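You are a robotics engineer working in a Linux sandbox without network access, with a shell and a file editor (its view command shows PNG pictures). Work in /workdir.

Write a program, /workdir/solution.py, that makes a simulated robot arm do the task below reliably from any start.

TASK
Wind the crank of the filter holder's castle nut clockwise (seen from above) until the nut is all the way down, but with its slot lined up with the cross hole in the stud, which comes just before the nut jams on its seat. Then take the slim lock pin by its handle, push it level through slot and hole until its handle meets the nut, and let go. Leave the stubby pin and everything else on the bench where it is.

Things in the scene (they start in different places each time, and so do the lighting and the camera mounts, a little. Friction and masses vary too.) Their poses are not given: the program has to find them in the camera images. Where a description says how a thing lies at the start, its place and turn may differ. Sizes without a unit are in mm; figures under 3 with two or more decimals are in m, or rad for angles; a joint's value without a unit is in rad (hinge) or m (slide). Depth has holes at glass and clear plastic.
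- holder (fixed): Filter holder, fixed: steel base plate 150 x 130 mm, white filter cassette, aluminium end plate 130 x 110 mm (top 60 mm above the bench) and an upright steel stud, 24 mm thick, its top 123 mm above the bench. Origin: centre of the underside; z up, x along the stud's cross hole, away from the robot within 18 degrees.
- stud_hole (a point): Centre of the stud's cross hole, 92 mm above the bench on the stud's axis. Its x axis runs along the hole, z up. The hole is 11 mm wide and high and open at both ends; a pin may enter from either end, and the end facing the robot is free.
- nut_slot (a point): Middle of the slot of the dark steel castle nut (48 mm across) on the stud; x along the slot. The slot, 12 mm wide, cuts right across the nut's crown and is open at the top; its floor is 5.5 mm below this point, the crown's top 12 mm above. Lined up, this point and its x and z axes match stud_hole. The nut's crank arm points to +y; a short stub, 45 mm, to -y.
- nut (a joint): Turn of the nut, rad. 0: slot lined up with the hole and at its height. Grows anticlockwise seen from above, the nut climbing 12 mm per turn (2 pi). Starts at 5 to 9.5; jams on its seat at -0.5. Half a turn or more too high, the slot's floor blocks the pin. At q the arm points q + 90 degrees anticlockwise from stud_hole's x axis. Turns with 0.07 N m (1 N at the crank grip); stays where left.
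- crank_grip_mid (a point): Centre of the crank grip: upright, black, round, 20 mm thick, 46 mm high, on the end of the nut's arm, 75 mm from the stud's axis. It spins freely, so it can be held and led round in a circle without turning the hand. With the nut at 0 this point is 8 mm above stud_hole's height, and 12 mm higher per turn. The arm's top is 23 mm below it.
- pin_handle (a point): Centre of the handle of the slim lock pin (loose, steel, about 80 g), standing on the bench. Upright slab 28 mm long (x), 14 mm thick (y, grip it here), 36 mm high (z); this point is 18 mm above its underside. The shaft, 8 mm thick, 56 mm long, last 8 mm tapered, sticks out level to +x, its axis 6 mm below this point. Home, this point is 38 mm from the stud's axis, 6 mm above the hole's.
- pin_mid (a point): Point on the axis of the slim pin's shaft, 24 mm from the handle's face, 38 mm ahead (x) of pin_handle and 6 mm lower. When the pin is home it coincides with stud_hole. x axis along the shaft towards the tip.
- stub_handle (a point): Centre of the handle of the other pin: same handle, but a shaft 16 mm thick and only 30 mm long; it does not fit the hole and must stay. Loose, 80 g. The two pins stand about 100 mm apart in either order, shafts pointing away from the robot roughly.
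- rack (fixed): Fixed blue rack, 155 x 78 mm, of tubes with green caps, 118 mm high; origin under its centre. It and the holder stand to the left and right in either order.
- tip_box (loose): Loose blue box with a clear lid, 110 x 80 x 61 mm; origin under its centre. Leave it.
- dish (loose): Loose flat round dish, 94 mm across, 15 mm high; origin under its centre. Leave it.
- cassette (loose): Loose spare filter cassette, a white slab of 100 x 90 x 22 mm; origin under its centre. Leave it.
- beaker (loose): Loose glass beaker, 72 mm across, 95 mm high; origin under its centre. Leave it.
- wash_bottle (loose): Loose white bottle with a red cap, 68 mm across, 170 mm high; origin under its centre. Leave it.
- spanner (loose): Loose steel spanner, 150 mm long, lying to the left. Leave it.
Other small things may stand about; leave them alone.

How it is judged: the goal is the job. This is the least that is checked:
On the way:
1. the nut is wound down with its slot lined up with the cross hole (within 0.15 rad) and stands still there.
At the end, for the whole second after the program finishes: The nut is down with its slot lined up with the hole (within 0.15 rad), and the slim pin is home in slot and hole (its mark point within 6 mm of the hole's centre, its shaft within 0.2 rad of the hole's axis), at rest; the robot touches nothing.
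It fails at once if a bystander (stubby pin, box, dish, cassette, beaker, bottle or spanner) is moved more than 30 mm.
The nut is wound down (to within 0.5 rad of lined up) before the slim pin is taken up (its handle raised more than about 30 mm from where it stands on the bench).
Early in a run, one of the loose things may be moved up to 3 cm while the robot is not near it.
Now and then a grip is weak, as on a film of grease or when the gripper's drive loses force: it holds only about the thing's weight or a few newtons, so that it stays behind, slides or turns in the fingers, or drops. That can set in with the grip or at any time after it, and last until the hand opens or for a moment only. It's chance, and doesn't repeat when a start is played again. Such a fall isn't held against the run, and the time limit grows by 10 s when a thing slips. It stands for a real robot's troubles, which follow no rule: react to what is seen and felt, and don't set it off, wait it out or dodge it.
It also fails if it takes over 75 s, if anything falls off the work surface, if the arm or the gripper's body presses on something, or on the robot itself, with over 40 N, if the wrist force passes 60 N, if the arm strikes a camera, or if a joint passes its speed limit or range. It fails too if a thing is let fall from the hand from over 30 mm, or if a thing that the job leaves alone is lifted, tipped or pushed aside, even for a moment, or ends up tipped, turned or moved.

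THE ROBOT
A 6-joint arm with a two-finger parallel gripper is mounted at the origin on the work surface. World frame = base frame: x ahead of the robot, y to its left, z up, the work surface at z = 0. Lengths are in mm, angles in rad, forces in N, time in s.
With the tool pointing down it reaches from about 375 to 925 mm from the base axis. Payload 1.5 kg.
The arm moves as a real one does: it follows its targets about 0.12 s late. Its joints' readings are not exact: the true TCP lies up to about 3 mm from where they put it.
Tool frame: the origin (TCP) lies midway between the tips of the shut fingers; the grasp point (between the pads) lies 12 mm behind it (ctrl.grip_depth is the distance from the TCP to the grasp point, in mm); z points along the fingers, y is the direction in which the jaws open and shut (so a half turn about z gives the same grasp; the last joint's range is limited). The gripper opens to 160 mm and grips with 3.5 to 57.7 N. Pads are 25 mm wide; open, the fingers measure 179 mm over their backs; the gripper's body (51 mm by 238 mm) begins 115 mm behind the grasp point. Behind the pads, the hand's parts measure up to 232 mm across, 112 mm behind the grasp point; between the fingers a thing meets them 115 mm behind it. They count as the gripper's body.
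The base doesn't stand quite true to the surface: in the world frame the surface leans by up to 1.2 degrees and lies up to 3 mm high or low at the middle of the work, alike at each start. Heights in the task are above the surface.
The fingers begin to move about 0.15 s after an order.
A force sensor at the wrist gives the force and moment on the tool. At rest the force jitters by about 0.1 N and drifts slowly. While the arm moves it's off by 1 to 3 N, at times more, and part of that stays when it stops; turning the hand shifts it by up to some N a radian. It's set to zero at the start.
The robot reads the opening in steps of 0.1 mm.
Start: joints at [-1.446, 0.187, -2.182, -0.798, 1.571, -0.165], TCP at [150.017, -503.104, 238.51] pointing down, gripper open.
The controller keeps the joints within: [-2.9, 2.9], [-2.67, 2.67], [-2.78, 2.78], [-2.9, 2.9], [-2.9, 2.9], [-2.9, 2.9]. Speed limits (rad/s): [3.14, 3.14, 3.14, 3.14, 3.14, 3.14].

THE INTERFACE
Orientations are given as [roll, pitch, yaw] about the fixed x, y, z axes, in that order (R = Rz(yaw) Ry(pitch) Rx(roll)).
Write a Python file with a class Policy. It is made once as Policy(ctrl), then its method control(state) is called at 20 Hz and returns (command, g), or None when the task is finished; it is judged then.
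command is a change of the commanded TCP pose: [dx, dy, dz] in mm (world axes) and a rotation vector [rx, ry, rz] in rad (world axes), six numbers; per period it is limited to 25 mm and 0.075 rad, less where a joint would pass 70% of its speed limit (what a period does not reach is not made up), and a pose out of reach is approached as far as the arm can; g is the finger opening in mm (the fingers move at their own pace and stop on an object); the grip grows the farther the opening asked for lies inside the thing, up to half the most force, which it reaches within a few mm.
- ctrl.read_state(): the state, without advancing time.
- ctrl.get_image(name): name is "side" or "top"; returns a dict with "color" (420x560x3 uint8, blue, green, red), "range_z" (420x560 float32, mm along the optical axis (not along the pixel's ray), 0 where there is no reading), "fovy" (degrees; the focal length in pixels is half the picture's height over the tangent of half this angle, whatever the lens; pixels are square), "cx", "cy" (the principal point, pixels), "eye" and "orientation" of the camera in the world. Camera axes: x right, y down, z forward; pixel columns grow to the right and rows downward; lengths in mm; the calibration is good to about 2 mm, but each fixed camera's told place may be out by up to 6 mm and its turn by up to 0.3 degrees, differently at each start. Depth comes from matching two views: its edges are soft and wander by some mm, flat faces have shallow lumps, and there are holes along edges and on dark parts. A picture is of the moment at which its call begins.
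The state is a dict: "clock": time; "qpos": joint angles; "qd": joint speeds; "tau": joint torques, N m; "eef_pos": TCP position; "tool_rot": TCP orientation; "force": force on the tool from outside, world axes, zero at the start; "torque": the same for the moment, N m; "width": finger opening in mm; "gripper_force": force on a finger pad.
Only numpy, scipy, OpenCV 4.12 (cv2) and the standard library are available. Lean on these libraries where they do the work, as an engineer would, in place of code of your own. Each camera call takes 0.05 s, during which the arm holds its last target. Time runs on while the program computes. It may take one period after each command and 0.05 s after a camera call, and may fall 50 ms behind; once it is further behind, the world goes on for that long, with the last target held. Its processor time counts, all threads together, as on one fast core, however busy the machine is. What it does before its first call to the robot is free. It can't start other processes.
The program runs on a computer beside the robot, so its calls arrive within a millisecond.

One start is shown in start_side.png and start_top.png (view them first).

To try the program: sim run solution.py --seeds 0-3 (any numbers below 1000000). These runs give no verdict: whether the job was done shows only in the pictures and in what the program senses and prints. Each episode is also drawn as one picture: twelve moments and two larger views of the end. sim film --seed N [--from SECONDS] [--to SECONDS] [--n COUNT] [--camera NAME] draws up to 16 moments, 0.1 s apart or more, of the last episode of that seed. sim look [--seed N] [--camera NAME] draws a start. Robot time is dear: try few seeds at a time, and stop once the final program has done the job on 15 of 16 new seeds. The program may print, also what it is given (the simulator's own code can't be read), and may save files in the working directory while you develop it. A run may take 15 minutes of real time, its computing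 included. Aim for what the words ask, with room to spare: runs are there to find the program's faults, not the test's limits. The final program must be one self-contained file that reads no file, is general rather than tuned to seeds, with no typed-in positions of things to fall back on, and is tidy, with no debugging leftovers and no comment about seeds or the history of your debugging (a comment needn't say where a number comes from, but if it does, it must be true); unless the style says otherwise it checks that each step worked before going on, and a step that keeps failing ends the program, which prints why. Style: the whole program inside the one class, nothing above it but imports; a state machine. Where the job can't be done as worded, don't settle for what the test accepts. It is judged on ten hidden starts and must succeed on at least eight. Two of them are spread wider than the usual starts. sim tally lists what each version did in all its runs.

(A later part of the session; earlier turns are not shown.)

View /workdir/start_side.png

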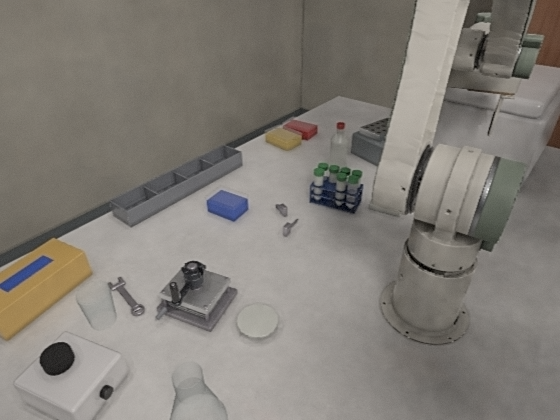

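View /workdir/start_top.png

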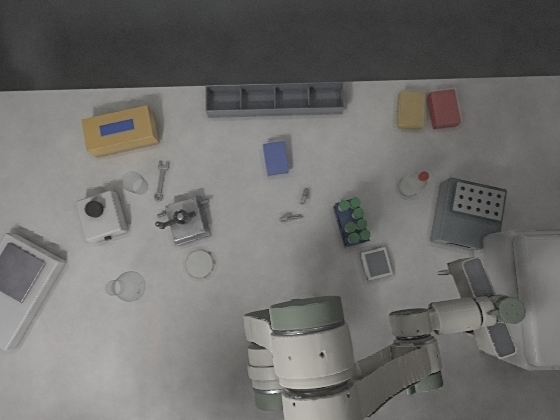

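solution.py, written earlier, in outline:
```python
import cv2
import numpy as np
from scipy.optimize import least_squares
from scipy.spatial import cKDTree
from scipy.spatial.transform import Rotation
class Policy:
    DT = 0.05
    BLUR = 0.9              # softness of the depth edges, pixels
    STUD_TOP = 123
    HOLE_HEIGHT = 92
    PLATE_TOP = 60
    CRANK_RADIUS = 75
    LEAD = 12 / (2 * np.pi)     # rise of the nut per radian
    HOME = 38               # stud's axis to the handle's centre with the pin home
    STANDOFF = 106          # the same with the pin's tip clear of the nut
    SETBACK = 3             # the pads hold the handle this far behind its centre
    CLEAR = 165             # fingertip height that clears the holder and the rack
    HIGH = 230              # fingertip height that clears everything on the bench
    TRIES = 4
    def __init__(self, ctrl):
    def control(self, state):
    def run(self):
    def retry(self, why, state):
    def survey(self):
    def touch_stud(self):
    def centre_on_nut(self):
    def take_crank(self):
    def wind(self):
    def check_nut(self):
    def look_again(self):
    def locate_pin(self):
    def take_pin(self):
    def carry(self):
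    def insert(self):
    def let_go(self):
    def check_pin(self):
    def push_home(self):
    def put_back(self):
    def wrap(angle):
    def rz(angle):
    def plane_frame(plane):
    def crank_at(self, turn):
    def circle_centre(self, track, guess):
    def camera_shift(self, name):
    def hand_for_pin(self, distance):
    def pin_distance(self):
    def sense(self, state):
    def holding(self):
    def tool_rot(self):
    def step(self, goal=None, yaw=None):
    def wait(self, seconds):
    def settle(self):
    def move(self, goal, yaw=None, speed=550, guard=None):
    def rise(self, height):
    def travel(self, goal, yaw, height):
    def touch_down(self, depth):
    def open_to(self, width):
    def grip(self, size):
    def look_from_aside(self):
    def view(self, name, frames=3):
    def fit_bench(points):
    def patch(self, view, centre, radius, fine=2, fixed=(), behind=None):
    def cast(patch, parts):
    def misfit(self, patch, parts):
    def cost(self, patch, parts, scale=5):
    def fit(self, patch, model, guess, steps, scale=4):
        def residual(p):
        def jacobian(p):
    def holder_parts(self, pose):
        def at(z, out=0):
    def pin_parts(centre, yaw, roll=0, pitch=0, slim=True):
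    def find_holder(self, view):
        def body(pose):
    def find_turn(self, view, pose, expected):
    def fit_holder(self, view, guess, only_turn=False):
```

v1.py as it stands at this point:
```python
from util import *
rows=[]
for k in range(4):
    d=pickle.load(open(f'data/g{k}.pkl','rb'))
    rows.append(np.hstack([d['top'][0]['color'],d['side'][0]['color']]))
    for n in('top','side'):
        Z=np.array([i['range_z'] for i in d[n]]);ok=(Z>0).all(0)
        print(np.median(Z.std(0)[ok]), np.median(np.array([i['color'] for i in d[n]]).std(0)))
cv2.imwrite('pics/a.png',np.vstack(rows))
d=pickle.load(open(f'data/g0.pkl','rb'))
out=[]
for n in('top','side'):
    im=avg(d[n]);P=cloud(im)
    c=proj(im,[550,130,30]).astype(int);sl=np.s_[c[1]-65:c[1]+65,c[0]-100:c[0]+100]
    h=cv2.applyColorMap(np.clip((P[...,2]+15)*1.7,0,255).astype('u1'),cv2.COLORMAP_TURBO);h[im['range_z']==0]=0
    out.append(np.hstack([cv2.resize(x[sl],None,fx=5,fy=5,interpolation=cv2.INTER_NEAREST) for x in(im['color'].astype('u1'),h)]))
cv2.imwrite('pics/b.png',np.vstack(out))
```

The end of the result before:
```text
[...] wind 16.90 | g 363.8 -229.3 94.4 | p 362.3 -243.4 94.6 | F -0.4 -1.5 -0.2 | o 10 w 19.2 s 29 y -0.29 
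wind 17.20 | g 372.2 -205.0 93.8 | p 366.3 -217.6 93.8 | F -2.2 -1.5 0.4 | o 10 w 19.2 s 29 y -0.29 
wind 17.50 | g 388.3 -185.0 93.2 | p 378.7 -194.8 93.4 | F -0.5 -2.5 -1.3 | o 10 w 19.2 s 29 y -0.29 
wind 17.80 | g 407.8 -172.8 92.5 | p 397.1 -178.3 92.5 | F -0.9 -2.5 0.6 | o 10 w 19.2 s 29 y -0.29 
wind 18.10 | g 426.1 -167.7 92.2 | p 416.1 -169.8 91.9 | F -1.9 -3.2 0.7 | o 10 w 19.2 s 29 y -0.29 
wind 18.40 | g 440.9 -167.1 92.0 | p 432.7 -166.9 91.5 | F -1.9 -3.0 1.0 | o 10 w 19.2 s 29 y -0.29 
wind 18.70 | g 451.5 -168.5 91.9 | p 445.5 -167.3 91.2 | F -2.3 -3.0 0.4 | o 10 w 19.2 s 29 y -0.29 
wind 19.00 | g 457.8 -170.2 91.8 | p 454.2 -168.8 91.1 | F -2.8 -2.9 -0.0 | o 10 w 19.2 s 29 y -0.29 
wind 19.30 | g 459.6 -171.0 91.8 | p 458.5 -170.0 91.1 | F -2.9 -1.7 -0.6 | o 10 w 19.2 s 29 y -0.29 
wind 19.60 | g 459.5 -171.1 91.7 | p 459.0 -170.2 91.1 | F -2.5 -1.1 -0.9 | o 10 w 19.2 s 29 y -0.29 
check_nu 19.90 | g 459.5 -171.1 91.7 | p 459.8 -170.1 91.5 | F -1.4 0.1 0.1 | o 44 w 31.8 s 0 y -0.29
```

```bash
cd /workdir; cat > sv.py <<'E'
import pickle,sys,numpy as np,cv2
from solution import Policy
def load(k):
    L,V=pickle.load(open(f'data/r{k}.pkl','rb'));scene={}
    for name,v,keep in V:
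        p=Policy(None);p.__dict__.update(keep)
        y,x=np.indices(v['depth'].shape);d=v['depth'];v['points']=np.dstack([x*d,y*d,d])@v['to_ray'].T+v['eye']
        scene.setdefault(name,v);p.scene=dict(scene)
        if name=='top':scene['top']=v
        yield name,v,p
def hm(p,v,c,r=90):
    pa=p.patch(v,c,r);H=v['points'][...,2][pa['window']]
    h=cv2.applyColorMap(np.clip((H+10)*1.3,0,255).astype('u1'),cv2.COLORMAP_TURBO);h[pa['depth']==0]=0
    return cv2.resize(h,(360,360),interpolation=0)
if __name__=='__main__':
    out=[]
    for k in sys.argv[1:]:
        for name,v,p in load(k):
            if p.tag=='survey' or p.tag=='check_nut':continue
            h=hm(p,v,p.pos if name=='side' else p.stud+[0,0,80],90 if name=='side' else 200)
            cv2.putText(h,f'r{k} {p.tag} {p.now:.1f}',(5,20),0,.6,(255,255,255),2);out.append(h)
    while len(out)%4:out.append(out[0]*0)
    cv2.imwrite('pics/a.png',np.vstack([np.hstack(out[i:i+4]) for i in range(0,len(out),4)]))
E
python3 sv.py 2 3; python3 - <<'E'
import pickle,numpy as np
R=np.array([r for k in (2,3,4) for t,r in pickle.load(open(f'/workdir/data/r{k}.pkl','rb'))[0]])
r=np.hypot(R[:,4],R[:,5]);b=np.arctan2(R[:,5],R[:,4]);q=R[:,14:]
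print(np.percentile(r*np.sin(b-q[:,0]),[5,50,95]))
i=q[:,2].argmin();print(r[i],R[i,6],q[i])
m=(R[:,6]<110)&(R[:,6]>85);print(np.polyfit(q[m,2],r[m],2),np.polyval(np.polyfit(q[m,2],r[m],2),-2.78),q.min(0),q.max(0))
E
```

View /workdir/pics/a.png

```text
[82.04414027 84.36978239 87.00610239]
393.54129704264176 90.73961273855835 [-0.77952022  0.56402373 -2.71939456 -1.71346774  1.56464813 -0.4867903 ]
[ -33.27209346  168.26890634 1094.73177525] 369.80416849667756 [-1.44647051 -0.05192542 -2.71939456 -1.71435165  1.54883366 -2.90004997] [ 0.99453369  0.863851   -1.60089781 -0.67758751  1.58000744  1.79455982]
```

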